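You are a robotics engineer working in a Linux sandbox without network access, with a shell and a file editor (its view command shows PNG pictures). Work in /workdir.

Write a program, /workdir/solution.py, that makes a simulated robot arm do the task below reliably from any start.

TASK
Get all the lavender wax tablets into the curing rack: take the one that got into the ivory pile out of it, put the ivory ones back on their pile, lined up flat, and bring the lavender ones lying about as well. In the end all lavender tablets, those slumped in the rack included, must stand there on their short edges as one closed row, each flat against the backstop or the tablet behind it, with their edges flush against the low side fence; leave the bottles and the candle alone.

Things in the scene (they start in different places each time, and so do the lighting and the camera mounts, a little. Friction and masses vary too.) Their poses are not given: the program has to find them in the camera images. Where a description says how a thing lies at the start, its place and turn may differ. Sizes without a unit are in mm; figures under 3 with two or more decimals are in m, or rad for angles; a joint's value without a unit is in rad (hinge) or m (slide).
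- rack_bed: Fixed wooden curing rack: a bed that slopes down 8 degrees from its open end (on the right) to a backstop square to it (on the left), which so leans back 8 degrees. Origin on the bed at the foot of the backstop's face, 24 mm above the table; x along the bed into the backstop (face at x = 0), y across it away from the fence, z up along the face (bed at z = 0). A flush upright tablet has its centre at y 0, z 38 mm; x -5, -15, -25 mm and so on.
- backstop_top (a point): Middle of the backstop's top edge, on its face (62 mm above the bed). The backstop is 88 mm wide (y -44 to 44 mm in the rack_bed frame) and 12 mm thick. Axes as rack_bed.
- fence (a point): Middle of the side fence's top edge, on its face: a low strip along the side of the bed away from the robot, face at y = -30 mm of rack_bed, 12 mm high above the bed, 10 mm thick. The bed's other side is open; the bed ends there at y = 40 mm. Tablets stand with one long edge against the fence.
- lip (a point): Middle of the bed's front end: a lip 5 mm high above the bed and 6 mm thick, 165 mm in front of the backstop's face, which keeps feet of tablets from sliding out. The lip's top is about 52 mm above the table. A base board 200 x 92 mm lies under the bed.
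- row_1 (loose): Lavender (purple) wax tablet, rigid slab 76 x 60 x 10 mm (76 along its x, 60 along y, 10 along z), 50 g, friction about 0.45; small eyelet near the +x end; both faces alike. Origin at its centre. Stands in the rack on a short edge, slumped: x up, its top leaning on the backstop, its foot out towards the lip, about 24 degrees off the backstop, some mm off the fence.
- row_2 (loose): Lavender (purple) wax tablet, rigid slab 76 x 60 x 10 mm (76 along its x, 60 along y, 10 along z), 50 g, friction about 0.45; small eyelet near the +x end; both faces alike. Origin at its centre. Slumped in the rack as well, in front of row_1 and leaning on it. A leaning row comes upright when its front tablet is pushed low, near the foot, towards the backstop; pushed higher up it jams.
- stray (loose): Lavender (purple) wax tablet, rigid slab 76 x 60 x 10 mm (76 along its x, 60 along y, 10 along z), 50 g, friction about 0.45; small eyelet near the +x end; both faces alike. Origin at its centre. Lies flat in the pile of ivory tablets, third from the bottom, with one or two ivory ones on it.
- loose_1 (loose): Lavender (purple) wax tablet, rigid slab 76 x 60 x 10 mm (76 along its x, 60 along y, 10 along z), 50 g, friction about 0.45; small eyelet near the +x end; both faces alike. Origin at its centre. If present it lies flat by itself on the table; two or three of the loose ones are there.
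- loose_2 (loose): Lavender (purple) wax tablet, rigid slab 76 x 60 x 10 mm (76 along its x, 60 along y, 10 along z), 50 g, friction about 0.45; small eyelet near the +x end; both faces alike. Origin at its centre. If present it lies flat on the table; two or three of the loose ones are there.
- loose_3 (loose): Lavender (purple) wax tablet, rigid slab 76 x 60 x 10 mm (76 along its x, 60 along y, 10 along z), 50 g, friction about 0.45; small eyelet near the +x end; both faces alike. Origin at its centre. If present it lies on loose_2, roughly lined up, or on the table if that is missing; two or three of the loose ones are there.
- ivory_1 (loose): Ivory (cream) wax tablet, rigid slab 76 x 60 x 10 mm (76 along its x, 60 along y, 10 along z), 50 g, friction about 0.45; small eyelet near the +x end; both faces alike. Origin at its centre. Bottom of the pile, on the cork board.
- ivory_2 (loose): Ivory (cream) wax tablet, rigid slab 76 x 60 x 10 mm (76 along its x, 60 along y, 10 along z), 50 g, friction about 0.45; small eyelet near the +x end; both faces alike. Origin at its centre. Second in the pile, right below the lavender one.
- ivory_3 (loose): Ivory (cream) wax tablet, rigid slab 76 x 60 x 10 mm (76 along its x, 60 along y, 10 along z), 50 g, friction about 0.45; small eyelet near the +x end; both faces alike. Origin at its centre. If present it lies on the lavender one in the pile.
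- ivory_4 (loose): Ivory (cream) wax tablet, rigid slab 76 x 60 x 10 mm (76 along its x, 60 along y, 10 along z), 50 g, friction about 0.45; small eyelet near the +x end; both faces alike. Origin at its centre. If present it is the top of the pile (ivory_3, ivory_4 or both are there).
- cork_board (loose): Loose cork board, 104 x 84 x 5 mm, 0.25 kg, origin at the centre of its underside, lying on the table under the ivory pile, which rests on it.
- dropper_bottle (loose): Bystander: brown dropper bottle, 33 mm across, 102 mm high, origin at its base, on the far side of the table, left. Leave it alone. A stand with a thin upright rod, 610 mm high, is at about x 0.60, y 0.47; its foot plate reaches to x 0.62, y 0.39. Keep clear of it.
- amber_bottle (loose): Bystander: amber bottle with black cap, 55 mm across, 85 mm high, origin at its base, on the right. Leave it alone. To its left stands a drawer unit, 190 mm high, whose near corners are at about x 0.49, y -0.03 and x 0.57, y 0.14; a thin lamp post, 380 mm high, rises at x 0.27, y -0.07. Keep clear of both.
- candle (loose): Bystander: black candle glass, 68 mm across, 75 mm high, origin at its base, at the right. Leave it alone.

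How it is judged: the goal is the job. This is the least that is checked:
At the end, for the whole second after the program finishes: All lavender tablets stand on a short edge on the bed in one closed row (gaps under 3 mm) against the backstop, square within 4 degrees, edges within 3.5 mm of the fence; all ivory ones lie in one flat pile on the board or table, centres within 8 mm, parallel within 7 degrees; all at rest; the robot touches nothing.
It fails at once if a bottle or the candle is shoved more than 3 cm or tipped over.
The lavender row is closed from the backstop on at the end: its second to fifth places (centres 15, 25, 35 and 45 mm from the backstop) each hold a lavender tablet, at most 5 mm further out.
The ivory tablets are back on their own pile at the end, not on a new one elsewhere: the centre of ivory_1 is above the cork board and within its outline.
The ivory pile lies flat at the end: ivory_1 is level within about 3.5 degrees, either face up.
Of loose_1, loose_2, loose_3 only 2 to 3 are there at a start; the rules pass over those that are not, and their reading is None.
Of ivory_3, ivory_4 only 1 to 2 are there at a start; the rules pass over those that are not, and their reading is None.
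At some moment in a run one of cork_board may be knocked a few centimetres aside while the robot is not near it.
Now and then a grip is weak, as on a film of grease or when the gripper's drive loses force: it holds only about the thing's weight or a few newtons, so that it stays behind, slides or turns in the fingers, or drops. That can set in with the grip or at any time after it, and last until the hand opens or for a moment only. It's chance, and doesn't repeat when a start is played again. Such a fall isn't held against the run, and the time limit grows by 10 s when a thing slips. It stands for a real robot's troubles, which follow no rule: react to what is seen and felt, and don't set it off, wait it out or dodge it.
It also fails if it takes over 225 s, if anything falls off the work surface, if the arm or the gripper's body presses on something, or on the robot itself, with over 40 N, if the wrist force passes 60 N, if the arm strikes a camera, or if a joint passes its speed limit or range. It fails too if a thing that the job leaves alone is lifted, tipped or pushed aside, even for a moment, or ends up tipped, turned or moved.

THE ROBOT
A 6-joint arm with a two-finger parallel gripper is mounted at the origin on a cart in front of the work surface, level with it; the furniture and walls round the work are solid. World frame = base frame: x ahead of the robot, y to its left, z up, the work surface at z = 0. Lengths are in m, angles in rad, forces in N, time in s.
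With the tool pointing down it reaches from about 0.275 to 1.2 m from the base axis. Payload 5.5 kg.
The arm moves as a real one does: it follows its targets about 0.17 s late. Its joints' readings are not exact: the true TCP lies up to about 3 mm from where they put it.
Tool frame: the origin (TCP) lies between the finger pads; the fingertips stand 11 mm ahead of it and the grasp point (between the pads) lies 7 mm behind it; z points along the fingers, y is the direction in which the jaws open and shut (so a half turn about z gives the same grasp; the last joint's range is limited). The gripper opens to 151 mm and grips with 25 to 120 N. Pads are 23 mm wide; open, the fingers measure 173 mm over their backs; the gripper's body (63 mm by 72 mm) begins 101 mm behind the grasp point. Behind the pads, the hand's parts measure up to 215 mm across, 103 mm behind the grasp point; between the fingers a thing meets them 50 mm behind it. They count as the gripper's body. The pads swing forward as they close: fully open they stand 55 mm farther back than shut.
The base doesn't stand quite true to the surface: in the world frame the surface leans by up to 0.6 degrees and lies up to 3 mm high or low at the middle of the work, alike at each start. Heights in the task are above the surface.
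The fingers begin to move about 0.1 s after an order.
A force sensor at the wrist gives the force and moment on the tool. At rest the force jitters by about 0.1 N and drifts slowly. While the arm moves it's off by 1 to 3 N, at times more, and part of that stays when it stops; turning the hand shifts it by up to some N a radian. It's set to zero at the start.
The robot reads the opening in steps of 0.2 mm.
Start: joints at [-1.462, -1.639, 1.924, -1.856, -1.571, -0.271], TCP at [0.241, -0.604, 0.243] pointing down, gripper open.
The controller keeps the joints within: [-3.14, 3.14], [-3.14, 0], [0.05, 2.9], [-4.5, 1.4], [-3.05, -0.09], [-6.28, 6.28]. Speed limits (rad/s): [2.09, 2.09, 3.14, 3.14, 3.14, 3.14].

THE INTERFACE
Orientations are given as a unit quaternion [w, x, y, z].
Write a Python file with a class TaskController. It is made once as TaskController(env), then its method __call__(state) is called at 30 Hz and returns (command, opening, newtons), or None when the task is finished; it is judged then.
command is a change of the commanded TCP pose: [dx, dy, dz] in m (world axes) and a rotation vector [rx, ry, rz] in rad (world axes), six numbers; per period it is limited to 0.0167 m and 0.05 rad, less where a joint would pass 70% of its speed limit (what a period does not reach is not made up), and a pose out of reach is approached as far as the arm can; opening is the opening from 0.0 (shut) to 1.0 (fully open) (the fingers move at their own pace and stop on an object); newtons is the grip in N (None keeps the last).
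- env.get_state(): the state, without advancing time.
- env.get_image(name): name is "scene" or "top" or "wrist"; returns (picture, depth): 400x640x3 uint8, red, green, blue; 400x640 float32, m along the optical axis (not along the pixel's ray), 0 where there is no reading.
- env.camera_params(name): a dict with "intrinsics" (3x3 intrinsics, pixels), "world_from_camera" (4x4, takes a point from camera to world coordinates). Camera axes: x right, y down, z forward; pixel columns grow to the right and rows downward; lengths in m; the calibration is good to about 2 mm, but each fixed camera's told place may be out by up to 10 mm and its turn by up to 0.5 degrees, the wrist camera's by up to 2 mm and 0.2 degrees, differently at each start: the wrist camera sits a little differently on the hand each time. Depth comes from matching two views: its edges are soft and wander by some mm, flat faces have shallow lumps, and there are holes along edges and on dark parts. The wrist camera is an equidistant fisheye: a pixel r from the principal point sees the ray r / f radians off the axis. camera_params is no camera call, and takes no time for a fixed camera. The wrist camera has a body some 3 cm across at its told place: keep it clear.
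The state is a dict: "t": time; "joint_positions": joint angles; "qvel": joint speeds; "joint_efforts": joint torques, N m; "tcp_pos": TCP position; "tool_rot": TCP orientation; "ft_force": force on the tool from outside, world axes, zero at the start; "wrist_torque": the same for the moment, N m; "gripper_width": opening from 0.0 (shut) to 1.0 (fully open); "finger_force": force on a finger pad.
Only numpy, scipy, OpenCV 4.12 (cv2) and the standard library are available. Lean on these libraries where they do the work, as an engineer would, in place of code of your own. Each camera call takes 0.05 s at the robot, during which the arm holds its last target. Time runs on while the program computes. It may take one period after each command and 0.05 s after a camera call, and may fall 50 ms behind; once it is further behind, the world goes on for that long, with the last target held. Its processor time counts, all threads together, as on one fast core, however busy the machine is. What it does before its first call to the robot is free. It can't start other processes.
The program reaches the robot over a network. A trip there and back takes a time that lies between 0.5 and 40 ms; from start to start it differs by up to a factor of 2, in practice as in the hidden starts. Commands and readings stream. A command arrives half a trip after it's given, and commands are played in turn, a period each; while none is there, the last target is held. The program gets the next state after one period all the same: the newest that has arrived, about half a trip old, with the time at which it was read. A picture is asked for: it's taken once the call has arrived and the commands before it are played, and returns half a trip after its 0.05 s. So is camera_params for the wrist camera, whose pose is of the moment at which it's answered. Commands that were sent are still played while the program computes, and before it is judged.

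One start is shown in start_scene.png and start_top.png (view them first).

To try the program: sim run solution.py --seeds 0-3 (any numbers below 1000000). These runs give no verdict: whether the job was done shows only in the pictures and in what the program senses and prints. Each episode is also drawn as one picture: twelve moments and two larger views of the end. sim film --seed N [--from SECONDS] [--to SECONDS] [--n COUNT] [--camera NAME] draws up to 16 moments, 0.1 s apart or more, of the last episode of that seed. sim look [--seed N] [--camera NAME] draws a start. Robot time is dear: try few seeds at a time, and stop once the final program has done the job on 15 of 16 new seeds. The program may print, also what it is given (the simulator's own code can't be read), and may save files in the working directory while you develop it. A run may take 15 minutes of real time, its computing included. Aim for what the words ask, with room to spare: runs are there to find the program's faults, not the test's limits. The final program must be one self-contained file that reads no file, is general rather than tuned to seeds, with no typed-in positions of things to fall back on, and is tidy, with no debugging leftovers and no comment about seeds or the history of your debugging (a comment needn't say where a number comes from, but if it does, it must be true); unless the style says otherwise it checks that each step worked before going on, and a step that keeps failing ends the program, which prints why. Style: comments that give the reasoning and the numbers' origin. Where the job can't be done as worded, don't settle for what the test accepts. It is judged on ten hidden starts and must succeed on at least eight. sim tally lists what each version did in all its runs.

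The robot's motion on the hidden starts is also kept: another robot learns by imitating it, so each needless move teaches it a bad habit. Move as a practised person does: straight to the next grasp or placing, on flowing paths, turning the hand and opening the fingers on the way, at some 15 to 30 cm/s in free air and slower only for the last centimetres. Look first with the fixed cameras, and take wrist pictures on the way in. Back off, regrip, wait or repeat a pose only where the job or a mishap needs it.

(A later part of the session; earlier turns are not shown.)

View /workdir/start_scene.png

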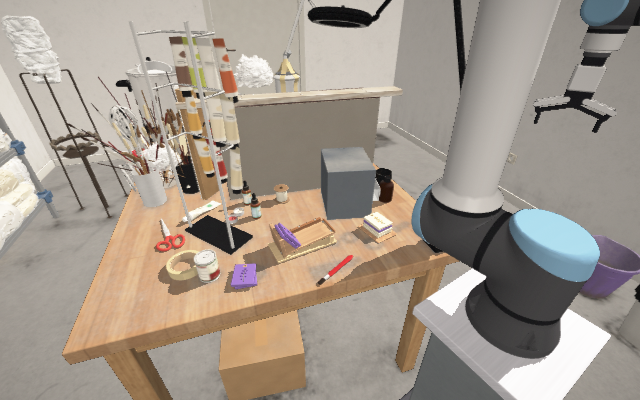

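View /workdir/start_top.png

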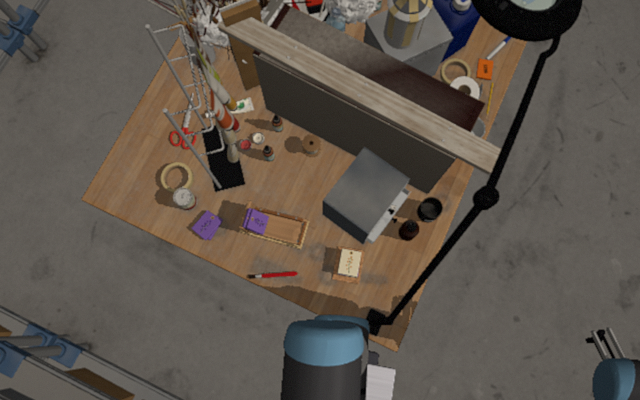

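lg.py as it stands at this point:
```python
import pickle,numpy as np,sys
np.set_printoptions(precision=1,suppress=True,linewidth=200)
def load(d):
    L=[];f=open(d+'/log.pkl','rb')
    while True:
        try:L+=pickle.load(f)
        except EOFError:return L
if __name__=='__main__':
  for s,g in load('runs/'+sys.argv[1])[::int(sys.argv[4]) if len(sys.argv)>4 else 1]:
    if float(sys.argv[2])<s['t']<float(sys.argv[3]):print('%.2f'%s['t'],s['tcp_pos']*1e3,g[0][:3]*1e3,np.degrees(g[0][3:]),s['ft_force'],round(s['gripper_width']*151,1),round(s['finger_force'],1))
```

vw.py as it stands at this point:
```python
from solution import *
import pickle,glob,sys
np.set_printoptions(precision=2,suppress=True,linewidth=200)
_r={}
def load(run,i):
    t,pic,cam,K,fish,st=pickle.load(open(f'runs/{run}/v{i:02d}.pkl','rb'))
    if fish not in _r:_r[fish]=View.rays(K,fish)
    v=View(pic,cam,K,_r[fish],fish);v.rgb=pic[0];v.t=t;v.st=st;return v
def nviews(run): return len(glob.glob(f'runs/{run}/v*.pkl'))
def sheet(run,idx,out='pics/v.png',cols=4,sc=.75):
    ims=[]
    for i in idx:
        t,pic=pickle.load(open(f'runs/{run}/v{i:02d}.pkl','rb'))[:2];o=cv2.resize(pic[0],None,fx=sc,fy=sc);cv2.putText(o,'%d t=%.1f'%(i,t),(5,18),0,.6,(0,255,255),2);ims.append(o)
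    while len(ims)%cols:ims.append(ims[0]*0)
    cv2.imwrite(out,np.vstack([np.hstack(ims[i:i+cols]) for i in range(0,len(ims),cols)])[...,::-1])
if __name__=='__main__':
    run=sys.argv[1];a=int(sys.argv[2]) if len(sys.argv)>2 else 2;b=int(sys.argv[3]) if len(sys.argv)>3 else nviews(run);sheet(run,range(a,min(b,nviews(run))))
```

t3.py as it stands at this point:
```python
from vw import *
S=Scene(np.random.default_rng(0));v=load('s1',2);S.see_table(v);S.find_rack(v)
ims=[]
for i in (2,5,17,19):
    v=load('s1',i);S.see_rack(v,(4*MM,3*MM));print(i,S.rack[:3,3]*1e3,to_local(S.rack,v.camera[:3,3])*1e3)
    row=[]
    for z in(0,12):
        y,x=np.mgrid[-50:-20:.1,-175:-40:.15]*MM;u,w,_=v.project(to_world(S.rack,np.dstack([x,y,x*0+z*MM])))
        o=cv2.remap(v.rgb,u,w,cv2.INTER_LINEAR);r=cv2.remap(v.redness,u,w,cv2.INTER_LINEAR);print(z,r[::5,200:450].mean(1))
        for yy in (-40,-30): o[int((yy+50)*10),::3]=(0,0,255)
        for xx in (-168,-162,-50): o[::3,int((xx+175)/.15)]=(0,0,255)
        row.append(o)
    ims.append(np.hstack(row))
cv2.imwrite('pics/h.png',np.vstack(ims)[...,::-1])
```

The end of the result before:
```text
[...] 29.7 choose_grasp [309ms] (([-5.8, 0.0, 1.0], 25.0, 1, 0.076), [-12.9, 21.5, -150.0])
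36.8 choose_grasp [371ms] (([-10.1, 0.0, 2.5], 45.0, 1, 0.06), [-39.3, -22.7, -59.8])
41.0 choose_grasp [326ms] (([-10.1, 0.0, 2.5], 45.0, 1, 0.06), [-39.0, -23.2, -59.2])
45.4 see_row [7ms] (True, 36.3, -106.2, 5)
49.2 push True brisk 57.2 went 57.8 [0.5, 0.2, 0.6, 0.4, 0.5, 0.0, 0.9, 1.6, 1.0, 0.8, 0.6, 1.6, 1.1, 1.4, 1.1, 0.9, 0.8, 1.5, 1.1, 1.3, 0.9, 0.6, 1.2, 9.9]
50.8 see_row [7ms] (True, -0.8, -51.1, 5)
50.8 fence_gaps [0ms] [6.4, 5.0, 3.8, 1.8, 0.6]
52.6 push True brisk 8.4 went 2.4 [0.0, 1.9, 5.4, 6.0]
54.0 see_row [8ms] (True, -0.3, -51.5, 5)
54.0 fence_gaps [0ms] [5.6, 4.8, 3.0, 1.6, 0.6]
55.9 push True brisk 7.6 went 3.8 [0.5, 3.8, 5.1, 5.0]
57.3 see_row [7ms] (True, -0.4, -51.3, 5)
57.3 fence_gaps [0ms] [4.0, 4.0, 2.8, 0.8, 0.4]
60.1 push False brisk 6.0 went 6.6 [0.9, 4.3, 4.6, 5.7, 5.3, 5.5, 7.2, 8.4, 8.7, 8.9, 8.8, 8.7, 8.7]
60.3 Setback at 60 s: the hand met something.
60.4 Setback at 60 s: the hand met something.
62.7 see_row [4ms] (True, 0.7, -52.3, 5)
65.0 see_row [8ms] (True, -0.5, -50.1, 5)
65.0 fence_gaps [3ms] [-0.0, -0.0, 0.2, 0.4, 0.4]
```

```bash
cd /workdir; grep -c "^def \|^class " solution.py; grep "^def \|^class " solution.py | sort | uniq -d; tail -8 runs/s0/ev.txt | cut -c1-220; python3 lg.py s0 26.6 28 2; tail -8 runs/s2/ev.txt| cut -c1-220; python3 lg.py s2 39.6 41 2;  python3 lg.py s3 57.3 60.6 3; python3 vw.py s0; cp pics/v.png pics/v0.png;  python3 vw.py s2
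```

View /workdir/pics/film_45_0.png

View /workdir/pics/film_45_2.png

```text
52
21.8 plan_path [7ms] ([507.3, 301.1, 102.4], [27.9, -6.2, -102.2], 'zmax', 102.4, 'len', 211.1, 'cost', 0.2)
23.6 see_rack [31ms] (True, [532.5, 395.2, 19.6], np.float64(77.58))
23.6 see_load [36ms] (([-3.2, 0.0, 4.5], 15.0, 1, 0.06), ([-3.6, 0.0, 4.4], 15.1, 1, 0.06))
23.6 plan_path [3ms] ([514.8, 318.4, 67.2], [27.8, -6.3, -102.4], 'zmax', 102.4, 'len', 40.4, 'cost', 1.0)
24.8 see_rack [38ms] (True, [531.4, 395.5, 19.6], np.float64(77.83))
24.8 see_row [11ms] (True, 40.1, -113.7, 4)
24.8 choose_grasp [91ms] (([-3.0, 0.0, -12.8], -30.0, 3, 0.06), [26.2, 13.9, -62.4])
24.8 plan_path [79ms] ([468.5, -110.1, 91.8], [26.2, 13.9, -62.4], 'zmax', 337.4, 'len', 717.2, 'cost', 0.9)
26.65 [482.5 174.5 324.1] [476.5 134.9 303.4] [ 19.3   5.9 -79.1] [0.6 0.5 2.3] 76.0 0.0
26.72 [480.3 158.7 316.4] [475.3 120.  292.9] [ 19.6   6.3 -78.5] [ 0.3 -0.5  1.6] 76.0 0.0
26.78 [478.5 143.2 307.5] [474.2 105.4 282.1] [ 19.9   6.7 -77.8] [ 0.1 -0.9  1.3] 76.0 0.0
26.85 [477.1 128.1 297.7] [473.3  91.  271. ] [ 20.2   7.1 -77.1] [-1.2 -0.1  1.2] 76.0 0.0
26.92 [475.8 113.3 287.3] [472.5  76.8 259.6] [ 20.6   7.5 -76.3] [0.4 0.2 0.9] 76.0 0.0
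26.98 [474.8  98.7 276.5] [471.8  62.8 248.1] [ 20.9   8.  -75.5] [-0.4 -1.   1.4] 76.0 0.0
27.05 [473.9  84.4 265.4] [471.2  49.  236.5] [ 21.3   8.4 -74.6] [ 0.1 -0.7  1.3] 76.0 0.0
27.12 [473.1  70.3 254.1] [470.7  35.2 224.7] [ 21.7   8.8 -73.7] [0.9 0.4 0.8] 76.0 0.0
27.18 [472.4  56.3 242.6] [470.2  21.6 212.9] [ 22.1   9.3 -72.8] [ 0.1 -0.5  1.9] 76.0 0.0
27.25 [471.9  42.5 231. ] [469.9   8.1 201. ] [ 22.5   9.7 -71.8] [ 0.3 -0.7  0.6] 76.0 0.0
27.32 [471.3  28.8 219.2] [469.5  -5.3 189. ] [ 22.9  10.2 -70.9] [0.7 0.7 0.9] 76.0 0.0
27.38 [470.9  15.3 207.4] [469.2 -18.7 176.9] [ 23.3  10.6 -69.9] [0.1 0.1 0.8] 76.0 0.0
32.2 choose_grasp [409ms] (([2.0, -0.0, -4.2], -30.0, 2, 0.06), [-14.9, -26.3, 150.9])
33.0 plan_path [123ms] ([352.8, -82.5, 65.5], [29.6, 2.7, -84.7], 'zmax', 171.4, 'len', 537.9, 'cost', 0.2)
36.5 see_load [43ms] (([2.0, -0.0, -4.2], -30.0, 2, 0.06), ([1.4, -0.0, -3.5], -29.4, 2, 0.06))
36.5 stack_near [88ms] (([428.2, -86.4, 16.9], 95.3, 0.3, 'I', 2), ([425.6, -85.6, 17.2], 98.3, 0.3, 'I', 2))
36.5 plan_path [8ms] ([425.2, -82.6, 36.0], [28.8, 4.2, -81.7], 'zmax', 65.5, 'len', 89.5, 'cost', 0.4)
38.0 stack_near [55ms] (([425.6, -85.5, 37.2], 98.3, 0.3, 'I', 4), ([425.5, -86.6, 37.2], 97.5, 0.3, 'I', 4))
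38.0 choose_grasp [405ms] (([-8.2, -0.0, 4.0], 35.0, 1, 0.06), [-17.3, -30.6, -29.1])
38.0 plan_path [83ms] ([592.4, 222.8, 50.3], [-17.3, -30.6, -29.1], 'zmax', 275.6, 'len', 658.3, 'cost', 2.0)
39.64 [505.3 -21.4 244. ] [522.7  11.3 264.4] [ 24.7  -2.  -48.8] [ 0.6 -1.1  0.1] 76.0 0.0
39.71 [512.4  -9.1 252.3] [529.8  25.3 269.7] [ 23.6  -2.8 -47. ] [ 0.7 -0.9 -0.1] 76.0 0.0
39.77 [519.5   3.9 259.4] [536.7  39.8 273.4] [ 22.3  -3.8 -45.3] [0.7 0.1 0.7] 76.0 0.0
39.84 [526.5  17.5 265.2] [543.5  54.4 275.3] [ 20.8  -4.8 -43.6] [-0.1 -0.7  0.4] 76.0 0.0
39.91 [533.5  31.5 269.5] [550.1  69.2 275.3] [ 19.2  -5.9 -42.1] [-0.9 -0.7  0.8] 76.0 0.0
39.98 [540.3  45.9 272.1] [556.3  83.7 273.3] [ 17.5  -7.  -40.6] [ 0.6 -0.4  0.5] 76.0 0.0
40.04 [546.9  60.4 272.9] [562.   97.9 269.1] [ 15.6  -8.3 -39.2] [-0.9 -0.5  1. ] 76.0 0.0
40.11 [553.1  74.8 271.7] [567.1 111.3 263. ] [ 13.6  -9.6 -38. ] [0.1 0.4 0.9] 76.0 0.0
40.17 [559.   88.9 268.6] [571.7 124.  255. ] [ 11.6 -11.  -36.9] [ 0.2 -0.1  0.2] 76.0 0.0
40.24 [564.3 102.5 263.4] [575.8 135.7 245.5] [  9.5 -12.4 -35.8] [0.5 0.5 1.4] 76.0 0.0
40.31 [569.2 115.4 256.5] [579.2 146.5 234.7] [  7.4 -13.8 -34.9] [0.4 1.7 0.5] 76.0 0.0
40.38 [573.5 127.5 247.9] [582.2 156.3 222.7] [  5.3 -15.2 -34.1] [0.8 0.8 1. ] 76.0 0.0
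40.44 [577.4 138.8 237.9] [584.6 165.3 209.9] [  3.2 -16.6 -33.4] [-0.2  1.7  1.1] 76.0 0.0
40.51 [580.7 149.2 226.8] [586.7 173.5 196.4] [  1.1 -18.  -32.7] [-0.4  0.3  0.8] 76.0 0.0
57.43 [457.  303.3 108.1] [457.4 303.9 107.7] [  6.8  -0.5 -92.6] [ 0.4 -0.5 -0.1] 90.0 0.0
57.53 [457.2 303.6 107.8] [458.8 305.9 106.6] [  4.2  -0.3 -92.6] [ 0.3 -1.6 -0.6] 90.0 0.0
57.63 [458.  304.7 106.9] [461.1 309.3 104.6] [ -0.   -0.1 -92.6] [ 0.1 -2.  -0.4] 90.0 0.0
57.73 [459.5 306.9 105.4] [463.7 313.2 102.4] [ -4.8   0.1 -92.6] [-0.2 -1.7  0.1] 90.0 0.0
57.83 [461.6 310.1 103.4] [465.3 315.2  98.5] [ -7.8   0.2 -92.6] [ 0.1 -0.1 -0.3] 90.0 0.0
57.93 [463.8 313.  100.3] [465.5 313.9  86.3] [ -8.4   0.2 -92.6] [0.8 1.4 0.8] 90.0 0.0
58.03 [465.2 314.1  92.7] [465.5 312.1  73.8] [ -8.4   0.2 -92.6] [ 0.1  1.2 -0.8] 90.0 0.0
58.13 [465.4 313.1  81.7] [465.4 310.9  65.6] [ -8.4   0.2 -92.6] [ 0.3  0.2 -0.4] 90.0 0.0
58.23 [465.6 311.5  72.3] [465.4 310.1  60.4] [ -8.4   0.2 -92.6] [-1.  -7.1  7.9] 90.0 4.0
58.33 [465.7 310.3  65.3] [465.4 309.6  57. ] [ -8.4   0.2 -92.6] [-0.6 -9.2  9.8] 90.0 4.9
58.43 [465.7 309.5  60.5] [465.4 309.3  55.3] [ -8.4   0.2 -92.6] [-0.7 -9.2 10.3] 90.0 5.2
58.53 [465.8 309.1  57.5] [465.4 309.2  54.5] [ -8.4   0.2 -92.6] [-1.  -9.7 10.9] 90.0 5.4
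58.63 [465.8 308.8  55.9] [465.4 309.2  54.5] [ -8.4   0.2 -92.6] [ -1.1 -10.1  10.9] 90.0 5.5
58.73 [465.8 308.7  55.3] [465.4 309.2  54.5] [ -8.4   0.2 -92.6] [ -1.5 -10.   11.2] 90.0 5.6
58.83 [465.8 308.7  55.1] [466.  309.2  54.5] [ -8.4   0.2 -92.6] [-1.9 -9.7 11.3] 90.0 5.7
58.93 [466.  308.7  54.9] [468.3 309.1  54.6] [ -8.4   0.2 -92.6] [-4.5 -9.4 10.6] 90.0 5.4
59.03 [466.7 308.5  54.5] [470.9 309.   54.6] [ -8.4   0.2 -92.6] [-6.3 -8.7  4.5] 90.0 4.5
59.13 [468.4 308.4  54.1] [472.1 308.9  54.6] [ -8.4   0.2 -92.6] [-6.6 -7.4  2.1] 90.0 4.3
59.23 [470.  308.3  54. ] [473.  308.9  54.6] [ -8.4   0.2 -92.6] [-6.9 -7.7  1.6] 90.0 4.3
59.33 [471.1 308.2  54. ] [473.3 308.9  54.6] [ -8.4   0.2 -92.6] [-7.  -7.8  1.5] 90.0 4.2
59.43 [471.8 308.2  54. ] [473.3 308.9  54.6] [ -8.4   0.2 -92.6] [-7.8 -7.7  2.1] 90.0 4.6
59.53 [472.  308.2  53.9] [473.3 308.9  54.6] [ -8.4   0.2 -92.6] [-9.5 -7.9  4. ] 90.0 5.4
59.63 [472.  308.2  53.9] [473.3 308.9  54.6] [ -8.4   0.2 -92.6] [-10.   -7.7   4.8] 90.0 5.7
59.73 [472.  308.2  53.9] [473.3 308.9  54.6] [ -8.4   0.2 -92.6] [-10.5  -7.7   4.9] 90.0 5.6
59.83 [472.  308.2  53.9] [473.3 308.9  54.6] [ -8.4   0.2 -92.6] [-10.4  -7.9   5. ] 90.0 5.6
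59.93 [472.  308.2  53.9] [473.3 308.9  54.6] [ -8.4   0.2 -92.6] [-10.2  -7.8   5. ] 90.0 5.6
60.03 [472.  308.2  53.9] [473.3 308.9  54.6] [ -8.4   0.2 -92.6] [-10.1  -7.6   4.7] 90.0 5.6
60.13 [472.  308.2  53.9] [471.9 308.9  54.6] [ -8.4   0.2 -92.6] [-10.   -7.7   4.7] 90.0 5.5
60.23 [471.7 308.3  54. ] [469.6 309.   54.6] [ -8.4   0.2 -92.6] [-0.6 -7.3 -4.4] 90.0 3.2
60.33 [471.  308.4  54.5] [469.3 309.2  55.3] [ -8.4   0.2 -92.6] [ 4.5 -7.9 -2.8] 90.0 3.5
60.43 [470.1 308.5  55. ] [469.3 309.2  56.2] [ -8.4   0.2 -92.6] [ 3.6 -8.  -2.8] 90.0 3.3
60.53 [469.5 308.6  55.7] [469.3 309.2  61.3] [ -8.4   0.2 -92.6] [ 1.9 -6.  -3.2] 90.0 2.4
```

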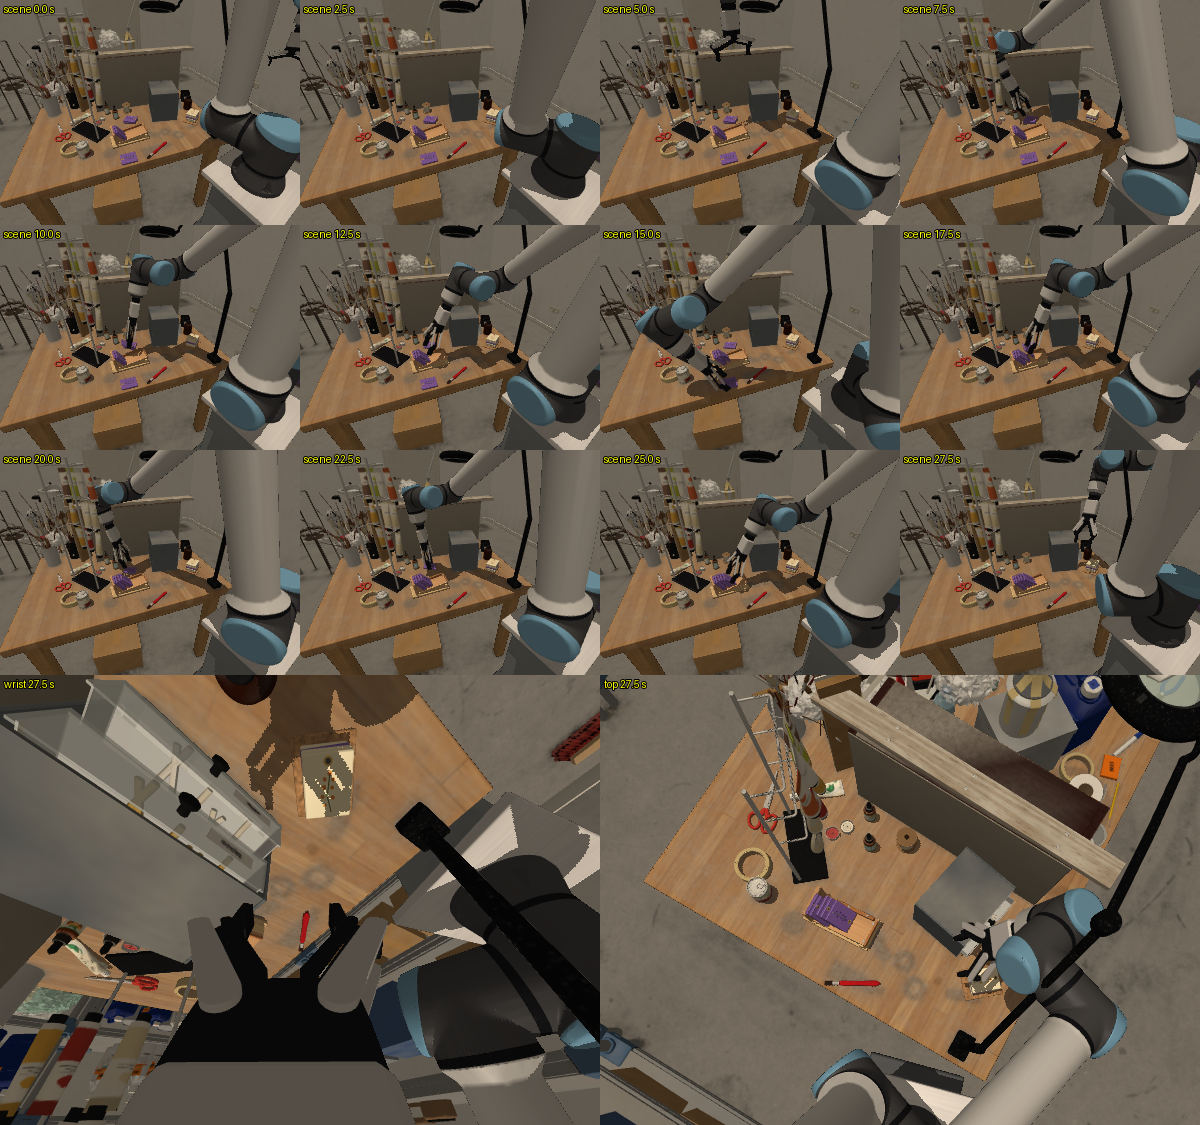

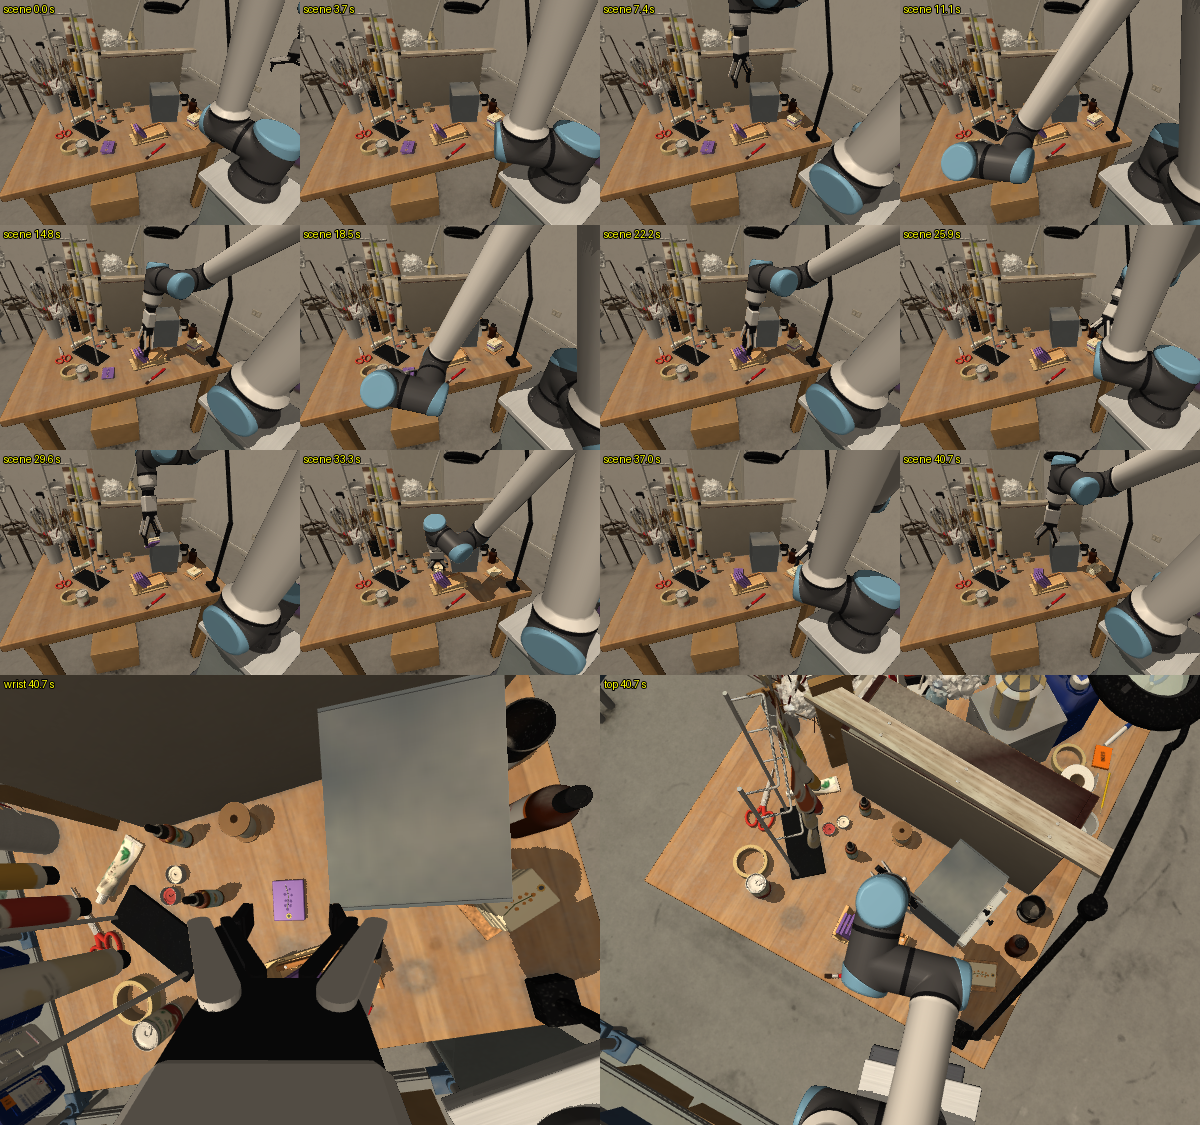

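```bash
cd /workdir; cat > t3.py <<'E'
from vw import *
ims=[]
for run in('s1','s3'):
    S=Scene(np.random.default_rng(0));v=load(run,2);S.see_table(v);S.find_rack(v);n=nviews(run)
    k=[i for i in range(n) if abs(load(run,i).st['gripper_width']*151-90)<1][0]
    S.see_rack(load(run,k-1));v=load(run,k);S.see_rack(v);print(S.rack[:3,3]*1e3,to_local(S.rack,v.camera[:3,3])*1e3)
    row=[]
    for z in(0,62,76):
        y,x=np.mgrid[-50:50:.17,-70:25:.16]*MM;u,w,_=v.project(to_world(S.rack,np.dstack([x,y,x*0+z*MM])))
        o=cv2.remap(v.rgb,u,w,cv2.INTER_CUBIC)
        for yy in (-44,-30,30,44): o[int((yy+50)/.17),::3]=(0,255,255)
        for xx in (-50,0,12): o[::3,int((xx+70)/.16)]=(0,255,255)
        row.append(o)
    P=to_local(S.rack,v.points.reshape(-1,3))*1e3;P=P[(abs(P[:,1])<20)&(P[:,0]>-75)&(P[:,0]<20)&(P[:,2]>-10)&(P[:,2]<85)]
    o=np.zeros_like(o);o[((85-P[:,2])/.17).astype(int),((P[:,0]+75)/.161).astype(int)]=255
    for xx in(-50,0):o[::3,int((xx+75)/.161)]=(0,255,255)
    for z in(0,76):o[int((85-z)/.17),::3]=(0,255,255)
    ims.append(np.hstack(row[:1]+row[2:]+[o]));ims.append(np.hstack([row[1],o*0,o*0]))
cv2.imwrite('pics/h.png',np.vstack([ims[0],ims[2],np.hstack([ims[1][:,:594],ims[3][:,:594],o*0])])[...,::-1])
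E
python3 t3.py
```

View /workdir/pics/h.png

```text
[449.05 357.84  19.86] [-167.33   10.84  268.19]
[457.88 319.46  17.83] [-166.09    9.52  268.31]
```

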